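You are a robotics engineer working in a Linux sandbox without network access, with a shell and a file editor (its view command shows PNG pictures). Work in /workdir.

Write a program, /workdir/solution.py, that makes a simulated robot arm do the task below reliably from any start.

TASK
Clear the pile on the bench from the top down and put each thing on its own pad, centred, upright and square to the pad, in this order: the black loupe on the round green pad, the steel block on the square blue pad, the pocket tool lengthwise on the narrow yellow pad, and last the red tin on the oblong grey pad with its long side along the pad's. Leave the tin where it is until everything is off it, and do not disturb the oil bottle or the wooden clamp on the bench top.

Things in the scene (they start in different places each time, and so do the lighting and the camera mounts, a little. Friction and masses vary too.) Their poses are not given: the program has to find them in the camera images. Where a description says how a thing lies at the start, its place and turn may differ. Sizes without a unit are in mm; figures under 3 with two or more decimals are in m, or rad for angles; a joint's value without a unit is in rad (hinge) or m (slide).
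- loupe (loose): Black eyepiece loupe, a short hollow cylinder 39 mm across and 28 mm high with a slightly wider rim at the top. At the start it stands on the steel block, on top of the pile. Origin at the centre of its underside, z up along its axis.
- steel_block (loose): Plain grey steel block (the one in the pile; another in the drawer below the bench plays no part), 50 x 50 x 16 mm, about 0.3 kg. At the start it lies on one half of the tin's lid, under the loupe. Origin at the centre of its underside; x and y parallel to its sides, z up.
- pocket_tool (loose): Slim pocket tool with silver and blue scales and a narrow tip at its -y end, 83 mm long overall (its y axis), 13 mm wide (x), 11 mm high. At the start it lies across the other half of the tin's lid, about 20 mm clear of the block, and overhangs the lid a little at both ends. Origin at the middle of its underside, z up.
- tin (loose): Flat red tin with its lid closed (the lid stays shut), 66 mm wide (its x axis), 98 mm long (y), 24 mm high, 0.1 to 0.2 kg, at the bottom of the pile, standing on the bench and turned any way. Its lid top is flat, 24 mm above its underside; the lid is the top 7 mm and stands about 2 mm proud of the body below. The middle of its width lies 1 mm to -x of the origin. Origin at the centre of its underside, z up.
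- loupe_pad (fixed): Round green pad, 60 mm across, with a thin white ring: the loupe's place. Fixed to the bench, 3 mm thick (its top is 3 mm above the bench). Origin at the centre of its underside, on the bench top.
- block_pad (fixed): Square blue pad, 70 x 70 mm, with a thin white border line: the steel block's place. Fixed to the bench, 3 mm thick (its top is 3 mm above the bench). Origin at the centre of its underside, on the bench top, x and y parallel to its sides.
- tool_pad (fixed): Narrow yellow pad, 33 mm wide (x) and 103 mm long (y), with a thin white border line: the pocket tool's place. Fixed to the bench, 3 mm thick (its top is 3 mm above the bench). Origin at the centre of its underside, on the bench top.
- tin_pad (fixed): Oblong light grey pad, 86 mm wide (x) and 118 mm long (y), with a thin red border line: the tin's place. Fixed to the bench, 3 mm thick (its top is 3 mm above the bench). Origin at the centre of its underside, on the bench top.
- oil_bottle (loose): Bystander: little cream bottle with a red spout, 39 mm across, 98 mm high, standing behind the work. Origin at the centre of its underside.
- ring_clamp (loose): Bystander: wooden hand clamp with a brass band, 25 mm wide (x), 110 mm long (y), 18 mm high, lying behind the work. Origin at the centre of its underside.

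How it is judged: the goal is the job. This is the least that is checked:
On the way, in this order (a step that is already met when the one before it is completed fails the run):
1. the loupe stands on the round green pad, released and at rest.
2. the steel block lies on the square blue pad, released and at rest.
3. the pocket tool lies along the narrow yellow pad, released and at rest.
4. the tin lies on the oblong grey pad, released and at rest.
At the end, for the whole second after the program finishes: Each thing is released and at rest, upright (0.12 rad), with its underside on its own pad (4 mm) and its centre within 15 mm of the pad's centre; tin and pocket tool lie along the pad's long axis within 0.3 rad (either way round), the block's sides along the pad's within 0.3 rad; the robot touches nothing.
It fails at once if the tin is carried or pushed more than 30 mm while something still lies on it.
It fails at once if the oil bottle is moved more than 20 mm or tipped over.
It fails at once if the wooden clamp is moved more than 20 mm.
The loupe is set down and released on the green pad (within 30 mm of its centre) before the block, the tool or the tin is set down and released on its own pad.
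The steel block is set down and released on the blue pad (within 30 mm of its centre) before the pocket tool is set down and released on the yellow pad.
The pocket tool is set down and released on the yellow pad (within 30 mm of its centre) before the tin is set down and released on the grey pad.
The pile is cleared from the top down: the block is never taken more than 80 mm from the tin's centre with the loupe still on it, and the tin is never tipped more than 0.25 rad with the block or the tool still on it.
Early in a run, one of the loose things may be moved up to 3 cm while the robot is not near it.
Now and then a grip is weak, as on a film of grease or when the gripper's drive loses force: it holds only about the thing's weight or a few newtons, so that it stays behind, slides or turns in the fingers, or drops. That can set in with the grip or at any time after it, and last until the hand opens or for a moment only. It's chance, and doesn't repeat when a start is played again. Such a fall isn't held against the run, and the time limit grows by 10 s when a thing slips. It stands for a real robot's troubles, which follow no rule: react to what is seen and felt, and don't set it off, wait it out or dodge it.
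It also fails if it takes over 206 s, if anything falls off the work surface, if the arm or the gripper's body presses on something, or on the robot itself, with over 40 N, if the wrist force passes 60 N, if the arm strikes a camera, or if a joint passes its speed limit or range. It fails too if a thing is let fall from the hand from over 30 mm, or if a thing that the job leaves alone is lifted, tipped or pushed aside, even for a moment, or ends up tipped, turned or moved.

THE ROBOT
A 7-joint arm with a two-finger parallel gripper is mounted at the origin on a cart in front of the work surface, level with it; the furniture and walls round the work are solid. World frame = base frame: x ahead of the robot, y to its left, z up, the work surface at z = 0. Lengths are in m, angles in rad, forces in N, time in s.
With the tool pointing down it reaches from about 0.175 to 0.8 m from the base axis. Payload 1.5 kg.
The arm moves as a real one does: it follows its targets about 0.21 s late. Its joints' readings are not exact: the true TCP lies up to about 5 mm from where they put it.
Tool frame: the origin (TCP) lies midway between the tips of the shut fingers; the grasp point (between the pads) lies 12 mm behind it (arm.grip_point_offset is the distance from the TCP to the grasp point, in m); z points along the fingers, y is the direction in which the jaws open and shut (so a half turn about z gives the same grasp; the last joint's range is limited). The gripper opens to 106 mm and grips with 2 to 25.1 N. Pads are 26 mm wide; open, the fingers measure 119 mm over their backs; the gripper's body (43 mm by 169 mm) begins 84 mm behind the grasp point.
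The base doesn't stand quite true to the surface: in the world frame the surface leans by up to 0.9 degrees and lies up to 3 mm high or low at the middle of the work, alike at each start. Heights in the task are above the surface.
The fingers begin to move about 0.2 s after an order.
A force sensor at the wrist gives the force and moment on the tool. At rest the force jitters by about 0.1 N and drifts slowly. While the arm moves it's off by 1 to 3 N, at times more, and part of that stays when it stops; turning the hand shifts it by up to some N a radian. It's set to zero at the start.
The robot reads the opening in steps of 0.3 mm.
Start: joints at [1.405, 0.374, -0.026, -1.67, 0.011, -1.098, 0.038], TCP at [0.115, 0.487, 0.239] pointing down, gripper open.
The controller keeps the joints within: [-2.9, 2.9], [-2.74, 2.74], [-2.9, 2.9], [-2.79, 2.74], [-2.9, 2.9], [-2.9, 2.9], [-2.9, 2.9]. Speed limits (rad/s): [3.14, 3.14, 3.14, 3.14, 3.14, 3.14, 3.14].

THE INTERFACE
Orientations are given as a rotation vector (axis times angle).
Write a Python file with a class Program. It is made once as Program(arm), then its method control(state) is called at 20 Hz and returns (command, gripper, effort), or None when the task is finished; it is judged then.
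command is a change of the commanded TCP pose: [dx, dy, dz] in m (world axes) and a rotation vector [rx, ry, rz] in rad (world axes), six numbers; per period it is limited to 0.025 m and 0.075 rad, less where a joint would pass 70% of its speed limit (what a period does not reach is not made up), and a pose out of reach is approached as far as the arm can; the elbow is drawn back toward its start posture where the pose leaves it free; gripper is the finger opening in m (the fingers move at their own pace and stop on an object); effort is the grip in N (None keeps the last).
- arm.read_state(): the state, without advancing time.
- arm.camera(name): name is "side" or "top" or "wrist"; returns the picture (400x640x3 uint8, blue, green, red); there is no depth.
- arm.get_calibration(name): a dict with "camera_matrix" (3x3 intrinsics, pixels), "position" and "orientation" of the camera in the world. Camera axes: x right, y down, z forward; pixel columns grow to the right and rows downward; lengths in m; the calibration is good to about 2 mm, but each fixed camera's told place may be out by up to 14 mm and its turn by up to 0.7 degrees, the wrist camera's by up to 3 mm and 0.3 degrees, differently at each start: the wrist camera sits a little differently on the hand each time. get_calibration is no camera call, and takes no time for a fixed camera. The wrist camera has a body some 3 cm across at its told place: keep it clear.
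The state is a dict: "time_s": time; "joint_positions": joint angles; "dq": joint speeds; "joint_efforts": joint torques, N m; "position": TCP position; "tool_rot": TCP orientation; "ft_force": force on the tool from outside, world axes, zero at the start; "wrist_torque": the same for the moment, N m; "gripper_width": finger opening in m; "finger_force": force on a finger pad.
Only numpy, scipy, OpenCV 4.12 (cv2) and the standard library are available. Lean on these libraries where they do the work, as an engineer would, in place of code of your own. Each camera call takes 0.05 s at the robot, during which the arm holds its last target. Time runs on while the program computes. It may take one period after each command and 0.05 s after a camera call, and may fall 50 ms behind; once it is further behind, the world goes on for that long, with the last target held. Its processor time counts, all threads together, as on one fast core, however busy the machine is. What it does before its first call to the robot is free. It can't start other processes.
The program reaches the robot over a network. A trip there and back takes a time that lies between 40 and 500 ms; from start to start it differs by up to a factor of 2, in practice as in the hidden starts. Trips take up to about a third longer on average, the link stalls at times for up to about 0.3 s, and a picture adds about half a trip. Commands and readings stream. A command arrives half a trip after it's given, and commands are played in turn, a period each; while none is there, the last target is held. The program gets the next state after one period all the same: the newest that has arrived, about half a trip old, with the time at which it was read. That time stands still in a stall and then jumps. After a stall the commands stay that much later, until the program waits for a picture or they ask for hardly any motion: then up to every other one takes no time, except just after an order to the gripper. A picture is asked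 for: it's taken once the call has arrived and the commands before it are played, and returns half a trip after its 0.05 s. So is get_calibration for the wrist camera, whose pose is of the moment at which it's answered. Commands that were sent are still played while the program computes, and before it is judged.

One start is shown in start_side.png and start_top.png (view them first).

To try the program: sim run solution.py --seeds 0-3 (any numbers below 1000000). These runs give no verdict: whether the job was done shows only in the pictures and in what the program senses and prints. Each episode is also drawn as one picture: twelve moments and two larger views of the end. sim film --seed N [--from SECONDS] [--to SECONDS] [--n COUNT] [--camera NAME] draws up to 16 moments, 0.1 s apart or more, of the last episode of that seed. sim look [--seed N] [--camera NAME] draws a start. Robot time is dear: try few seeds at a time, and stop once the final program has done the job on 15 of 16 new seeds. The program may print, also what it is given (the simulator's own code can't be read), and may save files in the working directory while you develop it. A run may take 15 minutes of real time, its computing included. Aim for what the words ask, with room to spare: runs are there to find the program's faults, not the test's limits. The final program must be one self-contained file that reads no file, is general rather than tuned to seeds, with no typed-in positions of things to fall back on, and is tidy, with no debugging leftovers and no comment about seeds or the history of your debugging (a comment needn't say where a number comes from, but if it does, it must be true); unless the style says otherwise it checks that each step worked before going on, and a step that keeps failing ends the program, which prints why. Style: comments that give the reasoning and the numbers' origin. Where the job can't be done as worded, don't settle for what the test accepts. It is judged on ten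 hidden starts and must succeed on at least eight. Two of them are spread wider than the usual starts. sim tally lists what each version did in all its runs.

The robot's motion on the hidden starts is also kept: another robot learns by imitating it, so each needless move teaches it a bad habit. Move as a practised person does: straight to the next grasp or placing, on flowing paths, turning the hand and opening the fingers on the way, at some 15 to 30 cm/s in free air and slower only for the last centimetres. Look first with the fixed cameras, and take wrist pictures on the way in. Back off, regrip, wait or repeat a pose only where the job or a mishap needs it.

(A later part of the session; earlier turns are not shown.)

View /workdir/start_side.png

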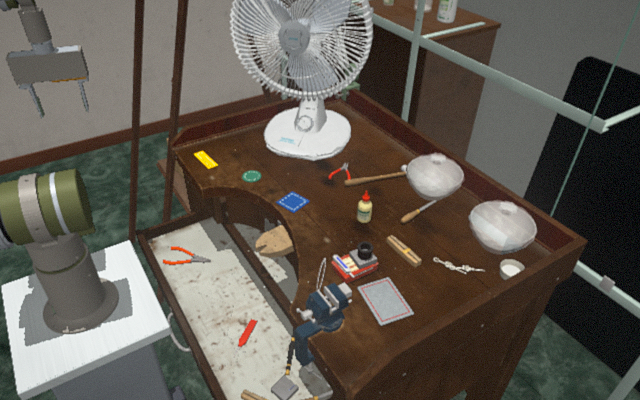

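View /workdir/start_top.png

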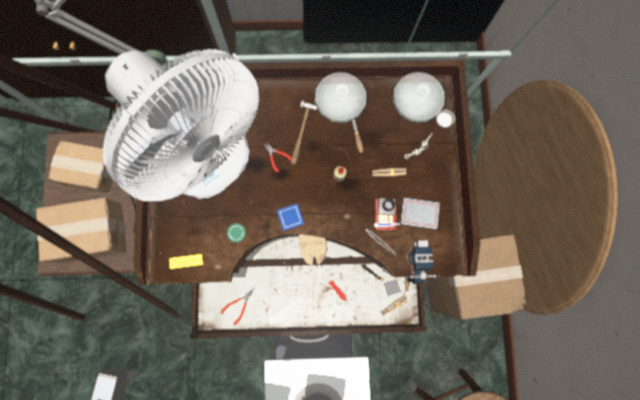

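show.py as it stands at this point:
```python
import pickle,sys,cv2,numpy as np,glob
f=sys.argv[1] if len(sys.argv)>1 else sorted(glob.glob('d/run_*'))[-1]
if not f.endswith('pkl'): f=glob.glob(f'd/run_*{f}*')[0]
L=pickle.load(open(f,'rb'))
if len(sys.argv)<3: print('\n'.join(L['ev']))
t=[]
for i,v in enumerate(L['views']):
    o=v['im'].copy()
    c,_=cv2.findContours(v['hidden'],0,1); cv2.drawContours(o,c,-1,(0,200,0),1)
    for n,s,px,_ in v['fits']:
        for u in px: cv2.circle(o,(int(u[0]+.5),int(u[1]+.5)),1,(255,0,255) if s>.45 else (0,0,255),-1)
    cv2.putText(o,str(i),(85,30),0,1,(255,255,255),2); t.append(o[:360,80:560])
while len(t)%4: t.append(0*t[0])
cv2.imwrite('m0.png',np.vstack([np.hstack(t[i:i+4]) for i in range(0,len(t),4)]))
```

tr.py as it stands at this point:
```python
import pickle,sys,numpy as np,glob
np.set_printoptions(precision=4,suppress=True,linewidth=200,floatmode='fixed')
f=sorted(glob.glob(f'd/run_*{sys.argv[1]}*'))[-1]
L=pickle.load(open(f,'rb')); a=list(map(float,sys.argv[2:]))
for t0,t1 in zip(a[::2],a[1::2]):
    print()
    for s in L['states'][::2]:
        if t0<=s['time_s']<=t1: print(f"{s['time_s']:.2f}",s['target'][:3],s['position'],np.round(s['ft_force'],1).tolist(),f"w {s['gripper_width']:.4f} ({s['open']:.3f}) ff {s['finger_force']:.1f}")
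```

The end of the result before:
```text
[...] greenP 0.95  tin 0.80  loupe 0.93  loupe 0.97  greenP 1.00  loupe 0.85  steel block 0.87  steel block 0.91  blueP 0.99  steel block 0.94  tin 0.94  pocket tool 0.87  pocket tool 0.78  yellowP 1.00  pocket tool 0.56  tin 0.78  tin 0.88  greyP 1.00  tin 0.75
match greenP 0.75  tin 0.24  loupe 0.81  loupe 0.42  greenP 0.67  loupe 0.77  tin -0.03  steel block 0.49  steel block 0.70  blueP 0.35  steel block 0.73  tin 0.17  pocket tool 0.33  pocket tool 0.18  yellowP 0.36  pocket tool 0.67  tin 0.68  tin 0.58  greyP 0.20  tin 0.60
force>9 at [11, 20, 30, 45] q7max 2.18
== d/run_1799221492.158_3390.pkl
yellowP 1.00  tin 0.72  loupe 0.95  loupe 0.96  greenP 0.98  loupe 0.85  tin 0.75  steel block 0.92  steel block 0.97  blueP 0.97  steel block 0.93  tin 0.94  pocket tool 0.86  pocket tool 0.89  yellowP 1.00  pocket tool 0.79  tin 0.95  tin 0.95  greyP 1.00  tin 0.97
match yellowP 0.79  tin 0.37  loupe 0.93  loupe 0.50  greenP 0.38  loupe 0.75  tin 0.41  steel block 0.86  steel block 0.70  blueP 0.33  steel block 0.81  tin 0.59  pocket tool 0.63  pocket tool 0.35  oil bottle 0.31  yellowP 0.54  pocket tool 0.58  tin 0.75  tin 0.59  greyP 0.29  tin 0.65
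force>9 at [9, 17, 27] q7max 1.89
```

```bash
cd /workdir; python3 show.py 3312 | grep -v match; cp m0.png a.png; python3 show.py 3346 | grep -v match; cp m0.png b.png;  python3 show.py 3344 | grep -v plan; cp m0.png c.png; python3 tr.py 3312 18.3 21 33.3 36; python3 tr.py 3346 27 30
```

View /workdir/a.png

View /workdir/b.png

View /workdir/c.png

```text
0.00 plan_transfer loupe [ 0.683 -0.228  0.048  1.338 -0.24   0.   ] [ 0.669  0.198  0.011  0.16  -0.24   0.   ] fan [0.359 0.047] 28ms
0.00 plan_route zmax 0.233 mid [0.396 0.119 0.175] end [ 0.679 -0.245  0.118] fan 0.237 9ms
4.92 PICTURE 0 5.6333 target-pose [-0.0015 -0.004  -0.0052  0.0002  0.0142  0.    ] w 0.061 F [-0.1 -0.3  0. ] ff 0.0
4.92   fit tin 0.95 (0.6545,-0.2451,-0.0018,-0.992) 112ms
4.92   fit loupe 0.89 (0.6679,-0.2332,0.0382,0.014) 16ms
4.92 plan_transfer loupe [ 0.668 -0.232  0.046  1.338 -0.12   0.   ] [ 0.667  0.198  0.011  0.16  -0.12   0.   ] fan [0.349 0.04 ] 32ms
4.92 widest_opening 0.059 0ms
7.74 plan_route zmax 0.064 mid [ 0.665 -0.017  0.059] end [0.663 0.197 0.051] fan 0.022 15ms
10.25 PICTURE 1 11.0417 target-pose [-0.0005  0.0005 -0.0004 -0.0006 -0.0004  0.0011] w 0.0379 F [-0.1  0.2  0. ] ff 12.0
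10.25   fit loupe 0.94 (0.6624,0.1979,0.0429,-1.150) 36ms
10.25   fit green pad 1.00 (0.6525,0.1953,-0.0084,0.013) 28ms
10.25 sidestep [0. 0.] 8ms
12.38 widest_opening 0.051 0ms
12.63 PICTURE 2 13.45 target-pose [-0.      0.0004  0.0003  0.0011  0.0003  0.0005] w 0.0509 F [ 0.2 -0.2 -0.1] ff 0.0
12.63   fit loupe 0.46 (0.6544,0.1952,-0.0054,-1.165) 12ms
12.63 plan_transfer steel block [ 0.674 -0.232  0.025  0.579  0.     0.   ] [ 0.577  0.054 -0.002  0.112  0.     0.   ] fan [0.354 0.182] 4ms
12.63 plan_route zmax 0.095 mid [ 0.663 -0.019  0.068] end [ 0.674 -0.232  0.095] fan 0.034 8ms
15.90 PICTURE 3 16.6417 target-pose [-0.0002 -0.0012 -0.0002 -0.0007  0.0008 -0.0001] w 0.0719 F [-0.1  0.3 -0. ] ff 0.0
15.90   fit tin 0.73 (0.6542,-0.2453,-0.0043,-0.992) 28ms
15.90   fit steel block 0.88 (0.6719,-0.2344,0.0197,-0.969) 12ms
15.90 plan_transfer steel block [ 0.672 -0.234  0.023  0.601  0.     0.   ] [ 0.577  0.054 -0.002  0.112  0.     0.   ] fan [0.357 0.182] 4ms
15.90 widest_opening 0.070 4ms
18.59 plan_route zmax 0.043 mid [ 0.625 -0.09   0.043] end [0.577 0.054 0.043] fan 0.168 9ms
19.95 plan_transfer steel block [ 0.667 -0.225  0.023  0.575  0.     0.   ] [ 0.577  0.054 -0.002  0.112  0.     0.   ] fan [0.351 0.182] 5ms
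19.95 plan_route zmax 0.093 mid [ 0.636 -0.127  0.068] end [ 0.667 -0.225  0.093] fan 0.218 8ms
21.39 PICTURE 4 22.1667 target-pose [ 0.0003  0.0003  0.      0.0008 -0.0004  0.0001] w 0.0719 F [-0.   0.2 -0.2] ff 0.0
21.39   fit steel block 0.49 (0.6546,-0.2212,-0.0069,-0.993) 28ms
21.39   fit steel block 0.91 (0.6633,-0.2219,0.0197,-0.999) 16ms
21.39   fit steel block 0.91 (0.6634,-0.2219,0.0197,-0.999) 12ms
21.39 plan_transfer steel block [ 0.663 -0.222  0.023  0.572  0.     0.   ] [ 0.577  0.054 -0.002  0.112  0.     0.   ] fan [0.351 0.182] 8ms
21.39 widest_opening 0.070 0ms
24.07 plan_route zmax 0.043 mid [ 0.62  -0.084  0.043] end [0.577 0.054 0.043] fan 0.168 16ms
26.01 PICTURE 5 26.7167 target-pose [-0.0001  0.0013 -0.0002  0.0012  0.0003  0.0003] w 0.05 F [ 0.1  0.3 -2.6] ff 22.0
26.01   fit steel block 0.86 (0.5778,0.0541,0.0396,-1.457) 12ms
26.01   fit blue pad 0.97 (0.5788,0.0530,-0.0051,0.041) 20ms
26.01 sidestep [0. 0.] 4ms
28.18 widest_opening 0.062 3ms
28.48 PICTURE 6 29.1417 target-pose [-0.0013  0.0019 -0.0005  0.0023  0.0027  0.0023] w 0.0619 F [ 0.1 -2.4  5.1] ff 2.8
28.48   fit steel block 0.54 (0.5802,0.0537,-0.0021,-1.556) 12ms
28.48 plan_transfer pocket tool [ 0.624 -0.259  0.023 -0.992 -0.24   0.   ] [ 5.790e-01  4.310e-01 -1.000e-03 -1.208e+00 -2.400e-01  0.000e+00] fan [0.378 0.029] 28ms
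28.48 plan_route zmax 0.093 mid [ 0.596 -0.096  0.066] end [ 0.614 -0.245  0.093] fan 0.166 8ms
31.13 PICTURE 7 31.8667 target-pose [ 0.0001 -0.0006  0.0003 -0.0009 -0.0008  0.0005] w 0.0349 F [-0.1  0.1 -0.3] ff 0.0
31.13   fit grey pad 1.00 (0.5474,-0.3496,-0.0032,-0.147) 48ms
31.13   fit tin 0.78 (0.6570,-0.2517,-0.0042,-1.021) 20ms
31.13   fit pocket tool 0.75 (0.6289,-0.2692,0.0198,0.503) 12ms
31.13 plan_transfer pocket tool [ 0.626 -0.265  0.023 -1.067 -0.24   0.   ] [ 5.790e-01  4.310e-01 -1.000e-03 -1.208e+00 -2.400e-01  0.000e+00] fan [0.376 0.029] 20ms
31.13 widest_opening 0.033 0ms
33.83 plan_route zmax 0.043 mid [0.568 0.085 0.043] end [0.575 0.44  0.043] fan 0.025 8ms
37.66 PICTURE 8 38.4583 target-pose [ 0.0004  0.0002 -0.0001  0.0001  0.0004 -0.0001] w 0.0124 F [-0.4  0.1 -0.8] ff 15.0
37.66   fit pocket tool 0.91 (0.5781,0.4333,0.0368,0.374) 12ms
37.66   fit yellow pad 0.99 (0.5741,0.4334,-0.0065,0.344) 20ms
37.66 sidestep [0. 0.] 4ms
42.94 widest_opening 0.025 0ms
43.26 PICTURE 9 44.025 target-pose [ 0.      0.0001  0.0009 -0.0001  0.      0.0008] w 0.0249 F [-0.1  0.3  0.2] ff 0.0
43.26   fit pocket tool 0.65 (0.5789,0.4343,-0.0035,0.350) 12ms
43.26 plan_transfer tin [ 0.657 -0.252  0.005 -2.592  0.     0.   ] [ 0.547 -0.35   0.009 -1.718  0.     0.   ] fan [0.378 0.522] 28ms
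43.26 plan_route zmax 0.075 mid [0.519 0.081 0.057] end [ 0.657 -0.252  0.075] fan 0.017 8ms
47.57 PICTURE 10 48.2333 target-pose [-0.0005 -0.001  -0.0001 -0.0012  0.0002  0.0001] w 0.0861 F [ 0.2 -0.1  0. ] ff 0.0
47.57   fit tin 0.99 (0.6538,-0.2550,-0.0039,-1.012) 20ms
47.57 plan_transfer tin [ 0.654 -0.255  0.005 -2.583  0.     0.   ] [ 0.547 -0.35   0.009 -1.718  0.     0.   ] fan [0.383 0.522] 28ms
47.57 widest_opening 0.084 0ms
50.09 plan_route zmax 0.115 mid [ 0.601 -0.302  0.089] end [ 0.547 -0.35   0.115] fan 0.385 7ms
51.76 PICTURE 11 52.4917 target-pose [ 0.0003  0.0011 -0.0005  0.0023  0.0002 -0.0005] w 0.0639 F [-0.4  0.3 -1.5] ff 20.0
51.76   fit tin 0.84 (0.5482,-0.3520,0.1066,-0.147) 12ms
51.76   fit grey pad 1.00 (0.5439,-0.3499,-0.0045,-0.137) 16ms
51.76 sidestep [0.009 0.   ] 4ms
54.32 widest_opening 0.071 4ms
54.69 PICTURE 12 55.4 target-pose [ 0.0001 -0.0002  0.0008 -0.001  -0.0004  0.0005] w 0.0704 F [-0.  -0.5  0. ] ff 0.0
54.69   fit tin 0.62 (0.5540,-0.3502,-0.0015,-0.134) 20ms
0.00 plan_transfer loupe [ 0.678 -0.034  0.048  1.338  0.     0.   ] [0.501 0.282 0.011 1.338 0.    0.   ] fan [0.155 0.085] 6ms
0.00 plan_route zmax 0.233 mid [0.396 0.225 0.175] end [ 0.678 -0.034  0.118] fan 0.133 8ms
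4.32 PICTURE 0 4.7333 target-pose [-0.0008 -0.0046 -0.0057 -0.0007  0.0142  0.0003] w 0.061 F [ 0.3 -0.2  0.3] ff 0.0
4.32   fit tin 0.79 (0.6435,-0.0214,-0.0017,-1.978) 56ms
4.32   fit loupe 0.93 (0.6656,-0.0329,0.0383,0.032) 16ms
4.32 plan_transfer loupe [ 0.666 -0.033  0.046  1.339  0.     0.   ] [0.501 0.282 0.011 1.339 0.    0.   ] fan [0.159 0.085] 8ms
4.32 widest_opening 0.059 0ms
6.70 plan_route zmax 0.064 mid [0.583 0.125 0.059] end [0.501 0.282 0.051] fan 0.076 16ms
8.88 PICTURE 1 9.425 target-pose [-0.0019  0.0027 -0.0006  0.0036 -0.0001  0.0018] w 0.0376 F [ 0.1 -0.1 -0.5] ff 12.0
8.88   fit loupe 0.39 (0.5021,0.2797,0.0430,0.018) 16ms
8.88   fit green pad 1.00 (0.4881,0.2771,-0.0039,0.001) 12ms
8.88 sidestep [0. 0.] 4ms
11.97 widest_opening 0.051 2ms
12.28 PICTURE 2 12.8083 target-pose [ 0.0016 -0.0012  0.001  -0.0025 -0.0009 -0.0017] w 0.0509 F [-0.1 -0.   0.1] ff 0.0
12.28   fit loupe 0.36 (0.4924,0.2871,-0.0009,0.107) 12ms
12.28 plan_transfer loupe [0.488 0.277 0.007 1.336 0.    0.   ] [0.488 0.277 0.007 1.336 0.    0.   ] fan [0.098 0.098] 4ms
12.28 plan_route zmax 0.077 mid [0.489 0.277 0.061] end [0.488 0.277 0.077] fan 0.083 8ms
13.84 PICTURE 3 14.3333 target-pose [ 0.0009 -0.0013  0.001  -0.0021 -0.0005 -0.0009] w 0.061 F [ 0.2  0.2 -0.2] ff 0.0
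13.84   fit loupe 0.78 (0.4871,0.2762,-0.0024,0.030) 12ms
13.84   fit loupe 0.90 (0.4875,0.2767,-0.0009,0.029) 12ms
13.84 plan_transfer steel block [ 0.665 -0.031  0.025  1.163  0.     0.   ] [ 0.623 -0.296  0.002  1.234  0.     0.   ] fan [0.168 0.419] 8ms
13.84 plan_route zmax 0.095 mid [0.576 0.124 0.086] end [ 0.665 -0.031  0.095] fan 0.072 8ms
16.24 PICTURE 4 16.7917 target-pose [ 0.0002 -0.0015 -0.0007 -0.0019  0.0008  0.0001] w 0.0719 F [-0.2 -0.2 -0.1] ff 0.0
16.24   fit tin 0.75 (0.6428,-0.0221,-0.0019,-1.980) 32ms
16.24   fit steel block 0.91 (0.6635,-0.0329,0.0221,-1.852) 12ms
16.24 plan_transfer steel block [ 0.663 -0.033  0.025  1.29   0.     0.   ] [ 0.623 -0.296  0.002  1.234  0.     0.   ] fan [0.169 0.419] 8ms
16.24 widest_opening 0.070 0ms
18.67 plan_route zmax 0.043 mid [ 0.643 -0.164  0.043] end [ 0.623 -0.296  0.043] fan 0.161 6ms
20.51 PICTURE 5 21.0667 target-pose [-0.0007 -0.0005  0.0001  0.0001  0.0003  0.    ] w 0.0497 F [-0.1  0.2 -3.4] ff 22.0
20.51   fit steel block 0.65 (0.6296,-0.2961,0.0395,-1.910) 12ms
20.51   fit blue pad 1.00 (0.6270,-0.2940,-0.0024,-0.316) 20ms
20.51 sidestep [0. 0.] 4ms
22.41 widest_opening 0.062 0ms
22.68 PICTURE 6 23.275 target-pose [ 0.0007  0.0017  0.001   0.0013 -0.0008 -0.0004] w 0.0619 F [-0.1 -0.  -0.3] ff 0.0
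22.68   fit steel block 0.96 (0.6213,-0.2951,0.0006,-1.887) 16ms
22.68 plan_transfer pocket tool [ 0.616 -0.002  0.025  1.162  0.     0.   ] [ 0.529 -0.338  0.004 -1.45   0.     0.   ] fan [0.163 0.523] 28ms
22.68 plan_route zmax 0.095 mid [ 0.618 -0.148  0.068] end [ 0.616 -0.002  0.095] fan 0.151 8ms
25.22 PICTURE 7 25.8083 target-pose [ 0.0006  0.0033  0.0001  0.0042 -0.0009  0.0002] w 0.0349 F [-0.1 -0.3 -0. ] ff 0.0
25.22   fit tin 0.92 (0.6416,-0.0216,-0.0023,-1.981) 24ms
25.22   fit pocket tool 0.92 (0.6114,-0.0075,0.0217,-0.347) 12ms
25.22 plan_transfer pocket tool [0.614 0.    0.025 1.224 0.    0.   ] [ 0.529 -0.338  0.004 -1.45   0.     0.   ] fan [0.163 0.523] 28ms
25.22 widest_opening 0.033 0ms
27.83 plan_route zmax 0.109 mid [ 0.571 -0.169  0.085] end [ 0.529 -0.338  0.109] fan 0.154 6ms
29.05 plan_transfer pocket tool [ 6.12e-01 -1.00e-03  2.50e-02  1.21e+00  0.00e+00  0.00e+00] [ 0.529 -0.338  0.004 -1.45   0.     0.   ] fan [0.165 0.523] 27ms
29.05 plan_route zmax 0.095 mid [ 0.6   -0.052  0.082] end [ 0.612 -0.001  0.095] fan 0.154 8ms
30.40 PICTURE 8 31.0083 target-pose [-0.0003 -0.0017 -0.0003 -0.0029  0.0005  0.0004] w 0.0349 F [-0.1 -0.3  0. ] ff 0.0
30.40   fit pocket tool 0.71 (0.6079,-0.0074,-0.0018,-0.372) 16ms
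30.40   fit pocket tool 0.89 (0.6108,-0.0035,0.0217,-0.362) 8ms
30.40   fit pocket tool 0.89 (0.6108,-0.0035,0.0217,-0.362) 12ms
30.40 plan_transfer pocket tool [0.614 0.004 0.025 1.209 0.    0.   ] [ 0.529 -0.338  0.004 -1.45   0.     0.   ] fan [0.16  0.523] 28ms
30.40 widest_opening 0.033 0ms
32.88 plan_route zmax 0.109 mid [ 0.571 -0.167  0.085] end [ 0.529 -0.338  0.109] fan 0.151 7ms
35.83 PICTURE 9 36.5083 target-pose [-0.0003 -0.0003  0.     -0.001  -0.0001 -0.001 ] w 0.0127 F [-0.5  0.  -0.7] ff 15.0
35.83   fit pocket tool 0.88 (0.5280,-0.3254,0.1059,-3.025) 8ms
35.83   fit yellow pad 1.00 (0.5284,-0.3262,-0.0041,0.083) 16ms
35.83 sidestep [0. 0.] 0ms
41.52 widest_opening 0.025 0ms
41.82 PICTURE 10 42.5 target-pose [-0.0003  0.0008  0.0007  0.0008  0.0014 -0.0006] w 0.0249 F [ 0.3 -0.8  0.4] ff 0.0
41.82   fit pocket tool 0.62 (0.5246,-0.3210,-0.0011,-3.065) 16ms
41.82 plan_transfer tin [ 0.642 -0.022  0.007 -0.41   0.     0.   ] [0.633 0.17  0.008 1.329 0.    0.   ] fan [0.185 0.051] 20ms
41.82 plan_route zmax 0.106 mid [ 0.585 -0.178  0.093] end [ 0.642 -0.022  0.077] fan 0.161 8ms
45.08 PICTURE 11 45.7333 target-pose [0.0005 0.0012 0.0002 0.0025 0.0003 0.0009] w 0.0861 F [-0.3 -0.3 -0.3] ff 0.0
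45.08   fit tin 0.90 (0.6417,-0.0187,-0.0021,-1.979) 36ms
45.08 plan_transfer tin [ 0.642 -0.019  0.007 -0.408  0.     0.   ] [0.633 0.17  0.008 1.329 0.    0.   ] fan [0.182 0.051] 28ms
45.08 widest_opening 0.084 0ms
47.55 plan_route zmax 0.049 mid [0.637 0.076 0.049] end [0.633 0.17  0.049] fan 0.029 5ms
50.00 PICTURE 12 50.5667 target-pose [-0.0001 -0.0007 -0.0002 -0.0001 -0.0005 -0.0004] w 0.0639 F [ 0.  -0.  -1.6] ff 20.0
50.00   fit tin 0.85 (0.6339,0.1735,0.0401,-0.246) 12ms
50.00   fit grey pad 1.00 (0.6315,0.1736,-0.0035,-0.285) 16ms
50.00 sidestep [0. 0.] 0ms
51.79 widest_opening 0.076 0ms
52.07 PICTURE 13 52.6 target-pose [-0.0001 -0.0004  0.0004 -0.0013  0.0008  0.0004] w 0.0761 F [-0.2 -0.1  0.1] ff 0.0
52.07   fit tin 0.91 (0.6322,0.1737,-0.0005,-0.282) 12ms
0.00   match green pad 0.86 (0.6600,0.0000,0.0000,0.000) -> (0.5130,-0.2580,0.0000,0.000) 52ms
0.00   match blue pad 0.88 (0.6600,0.0000,0.0000,0.000) -> (0.6030,-0.0900,0.0000,0.000) 64ms
0.00   match yellow pad 0.66 (0.6600,0.0000,0.0000,0.000) -> (0.6510,0.1260,0.0000,-0.121) 60ms
0.00   match grey pad 0.87 (0.6600,0.0000,0.0000,0.000) -> (0.5070,0.3510,0.0000,0.362) 52ms
0.00   match pile 0.41 (0.6600,0.0000,0.0000,0.000) -> (0.5910,-0.2910,0.0000,0.251) 216ms
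0.00   match oil bottle 0.47 (0.6600,0.0000,0.0000,0.000) -> (0.7650,-0.0180,0.0000,0.000) 20ms
4.91 PICTURE 0 5.6 target-pose [-0.0016 -0.0041 -0.0057 -0.0003  0.0144  0.0008] w 0.061 F [-0.1  0.2 -0.2] ff 0.0
4.91   match green pad 0.75 (0.5130,-0.2580,0.0000,0.000) -> (0.5270,-0.2760,0.0000,0.000) 36ms
4.91   fit green pad 0.95 (0.5253,-0.2771,-0.0021,0.001) 16ms
4.91   match tin 0.24 (0.5910,-0.2910,0.0000,0.251) -> (0.6030,-0.3030,0.0000,0.251) 52ms
4.91   fit tin 0.80 (0.6038,-0.3079,0.0002,0.262) 64ms
4.91   match loupe 0.81 (0.5979,-0.2857,0.0402,0.011) -> (0.5999,-0.2817,0.0402,0.011) 8ms
4.91   fit loupe 0.93 (0.5986,-0.2867,0.0402,0.011) 12ms
4.91 widest_opening 0.059 0ms
8.68 PICTURE 1 9.3917 target-pose [-0.0005  0.0005 -0.0001  0.     -0.0001  0.0005] w 0.0376 F [-0.2  0.  -0.8] ff 12.0
8.68   match loupe 0.42 (0.5258,-0.2768,0.0997,-0.381) -> (0.5278,-0.2708,0.0997,-0.381) 7ms
8.68   fit loupe 0.97 (0.5246,-0.2745,0.0997,-0.399) 20ms
8.68   match green pad 0.67 (0.5253,-0.2771,-0.0021,0.001) -> (0.5233,-0.2751,-0.0021,0.001) 4ms
8.68   fit green pad 1.00 (0.5238,-0.2745,-0.0014,0.008) 12ms
8.68 sidestep [0. 0.] 4ms
11.15 widest_opening 0.051 2ms
11.43 PICTURE 2 12.1417 target-pose [ 0.0002  0.0004  0.0004  0.0008 -0.0003  0.0001] w 0.0509 F [-0.   0.1 -0.1] ff 0.0
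11.43   match loupe 0.77 (0.5238,-0.2745,0.0016,-0.381) -> (0.5278,-0.2725,0.0016,-0.381) 8ms
11.43   fit loupe 0.85 (0.5235,-0.2772,0.0016,-0.380) 16ms
14.00 PICTURE 3 14.6667 target-pose [ 0.0005  0.0001 -0.0001 -0.0007 -0.0004 -0.    ] w 0.0719 F [-0.3 -0.  -0. ] ff 0.0
14.00   match tin -0.03 (0.6038,-0.3079,0.0002,0.262) -> (0.5538,-0.3179,0.0002,0.002) 76ms
14.00   match steel block 0.49 (0.5979,-0.2857,0.0242,0.262) -> (0.5999,-0.2817,0.0242,0.374) 88ms
14.00   fit steel block 0.87 (0.5988,-0.2817,0.0242,0.316) 28ms
14.00 widest_opening 0.070 4ms
18.12 PICTURE 4 18.8917 target-pose [-0.0001  0.0003 -0.      0.0013  0.0001  0.0004] w 0.0497 F [-0.6 -0.2 -3. ] ff 22.0
18.12   match steel block 0.70 (0.6138,-0.1061,0.0416,0.000) -> (0.6158,-0.1041,0.0416,0.000) 4ms
18.12   fit steel block 0.91 (0.6128,-0.1040,0.0416,-0.004) 12ms
18.12   match blue pad 0.35 (0.6138,-0.1065,-0.0014,0.000) -> (0.6158,-0.1005,-0.0014,-0.130) 12ms
18.12   fit blue pad 0.99 (0.6146,-0.1022,-0.0016,-0.069) 16ms
18.12 sidestep [0. 0.] 4ms
20.24 widest_opening 0.062 0ms
20.52 PICTURE 5 21.225 target-pose [-0.0003  0.      0.0004  0.0001  0.0005 -0.    ] w 0.0619 F [-0.6 -0.1 -0.4] ff 0.0
20.52   match steel block 0.73 (0.6146,-0.1022,0.0014,-0.069) -> (0.6186,-0.1022,0.0014,-0.069) 20ms
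20.52   fit steel block 0.94 (0.6153,-0.1027,0.0014,-0.071) 12ms
23.07 PICTURE 6 23.7667 target-pose [-0.0006 -0.0013  0.0001 -0.0015  0.0003 -0.0005] w 0.0349 F [-0.2  0.1 -0. ] ff 0.0
23.07   match tin 0.17 (0.6038,-0.3079,0.0002,0.262) -> (0.6058,-0.3059,0.0002,0.262) 72ms
23.07   fit tin 0.94 (0.6048,-0.3050,-0.0001,0.264) 80ms
23.07   match pocket tool 0.33 (0.6134,-0.3368,0.0239,1.835) -> (0.6114,-0.3408,0.0239,1.835) 560ms
23.07   fit pocket tool 0.87 (0.6140,-0.3395,0.0239,1.889) 24ms
23.07 widest_opening 0.033 4ms
28.43 PICTURE 7 29.1667 target-pose [ 0.0004  0.0019 -0.0001  0.0025 -0.0005  0.0004] w 0.0127 F [ 0.1  0.2 -0.6] ff 15.0
28.43   match pocket tool 0.18 (0.6629,0.1278,0.0411,3.019) -> (0.6609,0.1278,0.0411,3.019) 8ms
28.43   fit pocket tool 0.78 (0.6610,0.1279,0.0411,3.021) 12ms
28.43   match yellow pad 0.36 (0.6624,0.1128,-0.0016,-0.121) -> (0.6604,0.1148,-0.0016,0.009) 16ms
28.43   fit yellow pad 1.00 (0.6588,0.1136,-0.0022,-0.032) 16ms
28.43 sidestep [0. 0.] 4ms
30.51 widest_opening 0.025 3ms
30.81 PICTURE 8 31.4417 target-pose [ 0.0002 -0.0009  0.0003 -0.0013  0.0004 -0.0001] w 0.0249 F [0.1 0.  0.3] ff 0.0
30.81   match pocket tool 0.67 (0.6588,0.1136,0.0008,3.110) -> (0.6608,0.1136,0.0008,3.110) 38ms
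30.81   fit pocket tool 0.56 (0.6572,0.1091,0.0008,3.105) 12ms
33.84 PICTURE 9 34.625 target-pose [ 0.     -0.0011 -0.     -0.001   0.0006  0.    ] w 0.0861 F [0.2 0.1 0.5] ff 0.0
33.84   match tin 0.68 (0.6048,-0.3050,-0.0001,0.264) -> (0.6008,-0.3090,-0.0001,0.264) 40ms
33.84   fit tin 0.78 (0.6015,-0.3102,-0.0007,0.259) 56ms
33.84 widest_opening 0.084 0ms
40.08 PICTURE 10 40.75 target-pose [-0.0004  0.0014 -0.      0.0014 -0.0005 -0.0002] w 0.0639 F [ 0.2  0.2 -1.3] ff 20.0
40.08   match tin 0.58 (0.5166,0.3366,0.0410,0.361) -> (0.5126,0.3386,0.0410,0.361) 7ms
40.08   fit tin 0.88 (0.5124,0.3400,0.0410,0.364) 12ms
40.08   match grey pad 0.20 (0.5160,0.3381,-0.0020,0.362) -> (0.5180,0.3381,-0.0020,0.362) 16ms
40.08   fit grey pad 1.00 (0.5136,0.3350,-0.0015,0.312) 16ms
40.08 sidestep [0. 0.] 0ms
45.44 widest_opening 0.076 0ms
45.72 PICTURE 11 46.4417 target-pose [ 0.0004 -0.0007  0.001  -0.0011 -0.0003 -0.0003] w 0.0761 F [-0.   0.6  0.2] ff 0.0
45.72   match tin 0.60 (0.5136,0.3350,0.0015,0.312) -> (0.5096,0.3390,0.0015,0.312) 25ms
45.72   fit tin 0.75 (0.5102,0.3399,0.0015,0.313) 16ms

18.38 [ 0.6719 -0.2344  0.0227] [ 0.6716 -0.2361  0.0240] [-0.2, 0.2, 0.1] w 0.0699 (0.000) ff 0.0
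18.44 [ 0.6719 -0.2344  0.0227] [ 0.6717 -0.2361  0.0237] [0.1, 0.2, -0.1] w 0.0699 (0.000) ff 0.0
18.59 [ 0.6719 -0.2344  0.0227] [ 0.6713 -0.2348  0.0233] [-0.1, -0.4, -0.5] w 0.0500 (0.000) ff 18.0
18.68 [ 0.6719 -0.2344  0.0235] [ 0.6716 -0.2349  0.0233] [-0.6, 1.6, 2.0] w 0.0500 (0.000) ff 22.3
18.75 [ 0.6717 -0.2338  0.0278] [ 0.6716 -0.2348  0.0233] [-0.8, 1.3, 2.6] w 0.0500 (0.000) ff 22.4
18.82 [ 0.6701 -0.2291  0.0352] [ 0.6719 -0.2354  0.0233] [-0.0, 0.7, 3.2] w 0.0500 (0.000) ff 8.6
18.98 [ 0.6658 -0.2159  0.0410] [ 0.6718 -0.2359  0.0233] [0.1, 0.5, 3.9] w 0.0500 (0.000) ff 6.2
19.06 [ 0.6590 -0.1950  0.0429] [ 0.6718 -0.2359  0.0233] [0.1, 0.6, 4.4] w 0.0500 (0.000) ff 6.1
19.18 [ 0.6513 -0.1714  0.0430] [ 0.6718 -0.2359  0.0233] [0.1, 0.4, 4.2] w 0.0500 (0.000) ff 6.0
19.28 [ 0.6435 -0.1477  0.0430] [ 0.6715 -0.2359  0.0233] [1.1, -0.2, 1.5] w 0.0500 (0.000) ff 5.3
19.39 [ 0.6358 -0.1239  0.0430] [ 0.6692 -0.2343  0.0257] [-0.6, -1.1, -1.3] w 0.0500 (0.000) ff 6.0
19.48 [ 0.6280 -0.1002  0.0430] [ 0.6684 -0.2303  0.0331] [1.6, -1.3, 0.3] w 0.0500 (0.000) ff 6.0
19.58 [ 0.6202 -0.0764  0.0430] [ 0.6656 -0.2182  0.0397] [1.5, -0.6, 1.6] w 0.0394 (0.000) ff 0.0
19.66 [ 0.6129 -0.0539  0.0430] [ 0.6618 -0.2031  0.0418] [0.9, -0.2, 1.0] w 0.0104 (0.000) ff 0.0
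19.78 [ 0.6075 -0.0375  0.0430] [ 0.6533 -0.1750  0.0426] [-0.4, 0.0, 0.2] w 0.0009 (0.000) ff 0.0
19.89 [ 0.6051 -0.0301  0.0430] [ 0.6456 -0.1502  0.0435] [1.8, 0.5, 0.5] w 0.0006 (0.000) ff 0.0
19.95 [ 0.6047 -0.0289  0.0430] [ 0.6412 -0.1363  0.0437] [0.1, -0.2, -0.8] w 0.0006 (0.000) ff 0.0
20.04 [ 0.6051 -0.0303  0.0434] [ 0.6342 -0.1146  0.0439] [-0.2, -1.0, 0.5] w 0.0006 (0.072) ff 0.0
20.12 [ 0.6077 -0.0383  0.0454] [ 0.6278 -0.0949  0.0440] [0.1, -1.3, 1.2] w 0.0006 (0.072) ff 0.0
20.27 [ 0.6135 -0.0562  0.0499] [ 0.6175 -0.0625  0.0442] [-0.2, 0.2, -0.1] w 0.0006 (0.072) ff 0.0
20.27 [ 0.6213 -0.0807  0.0562] [ 0.6175 -0.0625  0.0442] [-0.2, 0.2, -0.1] w 0.0006 (0.072) ff 0.0
20.48 [ 0.6296 -0.1066  0.0627] [ 0.6079 -0.0340  0.0444] [-0.3, 0.1, -0.3] w 0.0006 (0.072) ff 0.0
20.59 [ 0.6379 -0.1325  0.0693] [ 0.6061 -0.0319  0.0440] [0.0, 0.2, 0.1] w 0.0006 (0.072) ff 0.0
20.68 [ 0.6462 -0.1584  0.0759] [ 0.6054 -0.0325  0.0437] [0.0, -0.1, -0.2] w 0.0095 (0.072) ff 0.0
20.78 [ 0.6545 -0.1841  0.0824] [ 0.6053 -0.0343  0.0440] [-0.8, 1.1, -0.4] w 0.0299 (0.072) ff 0.0
20.89 [ 0.6616 -0.2064  0.0881] [ 0.6090 -0.0456  0.0470] [-1.1, 0.6, -0.7] w 0.0539 (0.072) ff 0.0
20.98 [ 0.6659 -0.2199  0.0915] [ 0.6152 -0.0625  0.0523] [0.3, 1.4, -0.5] w 0.0690 (0.072) ff 0.0

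33.32 [ 0.6264 -0.2647  0.0228] [ 0.6243 -0.2623  0.0330] [0.1, -0.6, -1.2] w 0.0329 (0.000) ff 0.0
33.43 [ 0.6264 -0.2647  0.0228] [ 0.6255 -0.2638  0.0275] [-0.5, 0.5, -0.3] w 0.0329 (0.000) ff 0.0
33.53 [ 0.6264 -0.2647  0.0228] [ 0.6262 -0.2645  0.0261] [-0.6, 1.2, 2.4] w 0.0329 (0.000) ff 1.2
33.64 [ 0.6264 -0.2647  0.0228] [ 0.6275 -0.2654  0.0259] [-1.4, 0.8, 4.6] w 0.0329 (0.000) ff 2.2
33.74 [ 0.6264 -0.2647  0.0228] [ 0.6293 -0.2656  0.0259] [-0.4, 0.9, 6.7] w 0.0281 (0.000) ff 3.3
33.83 [ 0.6264 -0.2647  0.0228] [ 0.6286 -0.2671  0.0260] [-1.5, 1.8, 9.0] w 0.0127 (0.000) ff 23.4
33.94 [ 0.6264 -0.2647  0.0236] [ 0.6288 -0.2671  0.0260] [-1.7, 0.9, 8.9] w 0.0127 (0.000) ff 22.7
34.04 [ 0.6267 -0.2642  0.0279] [ 0.6288 -0.2671  0.0260] [-1.7, 0.9, 9.0] w 0.0127 (0.000) ff 22.7
34.14 [ 0.6290 -0.2598  0.0352] [ 0.6299 -0.2674  0.0261] [0.2, -0.1, 7.3] w 0.0130 (0.000) ff 6.7
34.24 [ 0.6354 -0.2473  0.0411] [ 0.6299 -0.2675  0.0261] [-0.2, 0.1, 7.3] w 0.0130 (0.000) ff 4.9
34.33 [ 0.6443 -0.2274  0.0429] [ 0.6299 -0.2674  0.0261] [-0.1, 0.0, 7.3] w 0.0130 (0.000) ff 4.6
34.43 [ 0.6522 -0.2041  0.0430] [ 0.6299 -0.2674  0.0261] [0.2, -0.2, 6.4] w 0.0130 (0.000) ff 4.0
34.54 [ 0.6572 -0.1798  0.0430] [ 0.6291 -0.2664  0.0263] [0.3, -0.3, 2.4] w 0.0130 (0.000) ff 2.8
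34.62 [ 0.6592 -0.1551  0.0430] [ 0.6266 -0.2637  0.0269] [-0.5, -0.4, -1.4] w 0.0130 (0.000) ff 3.8
34.73 [ 0.6582 -0.1303  0.0430] [ 0.6272 -0.2602  0.0321] [-0.5, -0.3, -0.7] w 0.0124 (0.000) ff 15.0
34.83 [ 0.6544 -0.1057  0.0430] [ 0.6332 -0.2504  0.0377] [1.2, -1.4, -0.3] w 0.0124 (0.000) ff 15.0
34.94 [ 0.6484 -0.0815  0.0430] [ 0.6427 -0.2294  0.0409] [0.9, 0.4, -2.8] w 0.0124 (0.000) ff 15.0
35.04 [ 0.6405 -0.0579  0.0430] [ 0.6506 -0.2078  0.0428] [-1.7, -0.3, -1.6] w 0.0124 (0.000) ff 15.0
35.14 [ 0.6311 -0.0348  0.0430] [ 0.6555 -0.1846  0.0429] [1.1, 0.2, -2.3] w 0.0124 (0.000) ff 15.0
35.22 [ 0.6206 -0.0121  0.0430] [ 0.6586 -0.1663  0.0434] [-0.9, 0.1, -1.9] w 0.0124 (0.000) ff 15.0
35.30 [0.6093 0.0102 0.0430] [ 0.6602 -0.1458  0.0434] [-0.2, 0.4, -0.2] w 0.0124 (0.000) ff 15.0
35.44 [0.5975 0.0322 0.0430] [ 0.6562 -0.1107  0.0426] [-0.0, -0.5, -1.2] w 0.0124 (0.000) ff 15.0
35.54 [0.5853 0.0541 0.0430] [ 0.6511 -0.0864  0.0428] [1.1, 0.3, -1.5] w 0.0124 (0.000) ff 15.0
35.64 [0.5731 0.0759 0.0430] [ 0.6440 -0.0626  0.0429] [0.4, -2.0, 0.4] w 0.0124 (0.000) ff 15.0
35.74 [0.5610 0.0978 0.0430] [ 0.6354 -0.0393  0.0431] [1.2, -0.9, -2.1] w 0.0124 (0.000) ff 15.0
35.82 [0.5493 0.1198 0.0430] [ 0.6281 -0.0220  0.0432] [0.3, -1.0, -0.8] w 0.0124 (0.000) ff 15.0
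35.91 [0.5382 0.1422 0.0430] [ 0.6183 -0.0012  0.0433] [0.2, 0.1, -1.2] w 0.0124 (0.000) ff 15.0

27.03 [0.6141 0.0000 0.0247] [ 0.6149 -0.0000  0.0696] [-0.5, 0.6, -0.3] w 0.0329 (0.033) ff 0.0
27.15 [0.6141 0.0000 0.0247] [0.6143 0.0009 0.0542] [0.4, 0.2, -0.5] w 0.0329 (0.000) ff 0.0
27.26 [0.6141 0.0000 0.0247] [0.6140 0.0014 0.0419] [-0.1, 0.7, -1.0] w 0.0329 (0.000) ff 0.0
27.34 [0.6141 0.0000 0.0247] [0.6140 0.0016 0.0350] [-0.6, 0.1, -0.2] w 0.0329 (0.000) ff 0.0
27.46 [0.6141 0.0000 0.0247] [0.6142 0.0015 0.0293] [-0.4, -0.3, -0.8] w 0.0329 (0.000) ff 0.0
27.56 [0.6141 0.0000 0.0247] [0.6144 0.0016 0.0269] [-0.2, -0.4, -0.2] w 0.0329 (0.000) ff 0.0
27.65 [0.6141 0.0000 0.0247] [0.6145 0.0016 0.0259] [-0.3, -0.4, -0.1] w 0.0329 (0.000) ff 0.0
27.71 [0.6141 0.0000 0.0247] [0.6146 0.0017 0.0256] [0.0, 0.0, 0.2] w 0.0314 (0.000) ff 0.0
27.83 [0.6141 0.0000 0.0247] [0.6146 0.0017 0.0252] [-0.3, -0.1, 0.4] w 0.0127 (0.000) ff 15.0
27.95 [0.6141 0.0000 0.0255] [0.6146 0.0016 0.0252] [-0.3, 0.1, 1.0] w 0.0127 (0.000) ff 15.0
28.05 [ 0.6140 -0.0005  0.0298] [0.6146 0.0016 0.0251] [-0.2, -0.3, 0.4] w 0.0130 (0.000) ff 4.6
28.15 [ 0.6130 -0.0041  0.0374] [0.6146 0.0016 0.0248] [0.1, -0.1, 0.2] w 0.0130 (0.000) ff 3.3
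28.19 [ 0.6107 -0.0134  0.0448] [0.6146 0.0016 0.0248] [0.2, -0.1, 0.3] w 0.0130 (0.000) ff 3.3
28.33 [ 0.6073 -0.0270  0.0496] [0.6145 0.0016 0.0248] [0.1, -0.2, 0.4] w 0.0130 (0.000) ff 3.3
28.43 [ 0.6034 -0.0422  0.0534] [0.6140 0.0017 0.0248] [0.6, -0.2, 0.1] w 0.0130 (0.000) ff 3.3
28.52 [ 0.5996 -0.0573  0.0571] [0.6125 0.0015 0.0270] [0.6, 0.7, -1.0] w 0.0130 (0.000) ff 3.3
28.65 [ 0.5958 -0.0725  0.0609] [ 0.6116 -0.0019  0.0351] [0.4, -0.0, -0.4] w 0.0053 (0.000) ff 0.0
28.75 [ 0.5922 -0.0868  0.0644] [ 0.6107 -0.0098  0.0420] [0.7, 0.7, -0.0] w 0.0006 (0.000) ff 0.0
28.86 [ 0.5895 -0.0973  0.0670] [ 0.6075 -0.0224  0.0474] [-0.2, 1.1, -0.3] w 0.0006 (0.000) ff 0.0
28.94 [ 0.5884 -0.1020  0.0682] [ 0.6046 -0.0337  0.0510] [0.2, 0.7, 0.0] w 0.0006 (0.000) ff 0.0
29.05 [ 0.5882 -0.1028  0.0684] [ 0.6007 -0.0494  0.0553] [1.6, -2.0, 0.4] w 0.0006 (0.000) ff 0.0
29.14 [ 0.5883 -0.1020  0.0686] [ 0.5973 -0.0630  0.0588] [0.5, -0.2, -0.2] w 0.0006 (0.035) ff 0.0
29.23 [ 0.5894 -0.0973  0.0698] [ 0.5940 -0.0761  0.0621] [0.6, -1.9, 2.3] w 0.0006 (0.035) ff 0.0
29.34 [ 0.5919 -0.0867  0.0725] [ 0.5909 -0.0887  0.0652] [0.7, -0.5, 0.5] w 0.0006 (0.035) ff 0.0
29.45 [ 0.5952 -0.0722  0.0763] [ 0.5890 -0.0959  0.0670] [0.7, -0.6, 0.2] w 0.0006 (0.035) ff 0.0
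29.55 [ 0.5988 -0.0569  0.0802] [ 0.5885 -0.0986  0.0679] [0.6, -0.1, 0.1] w 0.0006 (0.035) ff 0.0
29.65 [ 0.6023 -0.0416  0.0842] [ 0.5890 -0.0993  0.0689] [-0.2, -0.8, 0.3] w 0.0065 (0.035) ff 0.0
29.73 [ 0.6058 -0.0264  0.0881] [ 0.5903 -0.0965  0.0701] [-0.3, 0.0, 0.3] w 0.0228 (0.035) ff 0.0
29.85 [ 0.6090 -0.0129  0.0916] [ 0.5921 -0.0869  0.0724] [-0.3, -0.9, -1.3] w 0.0340 (0.035) ff 0.0
29.96 [ 0.6109 -0.0044  0.0938] [ 0.5953 -0.0742  0.0760] [-1.5, -2.1, -0.4] w 0.0349 (0.035) ff 0.0
```

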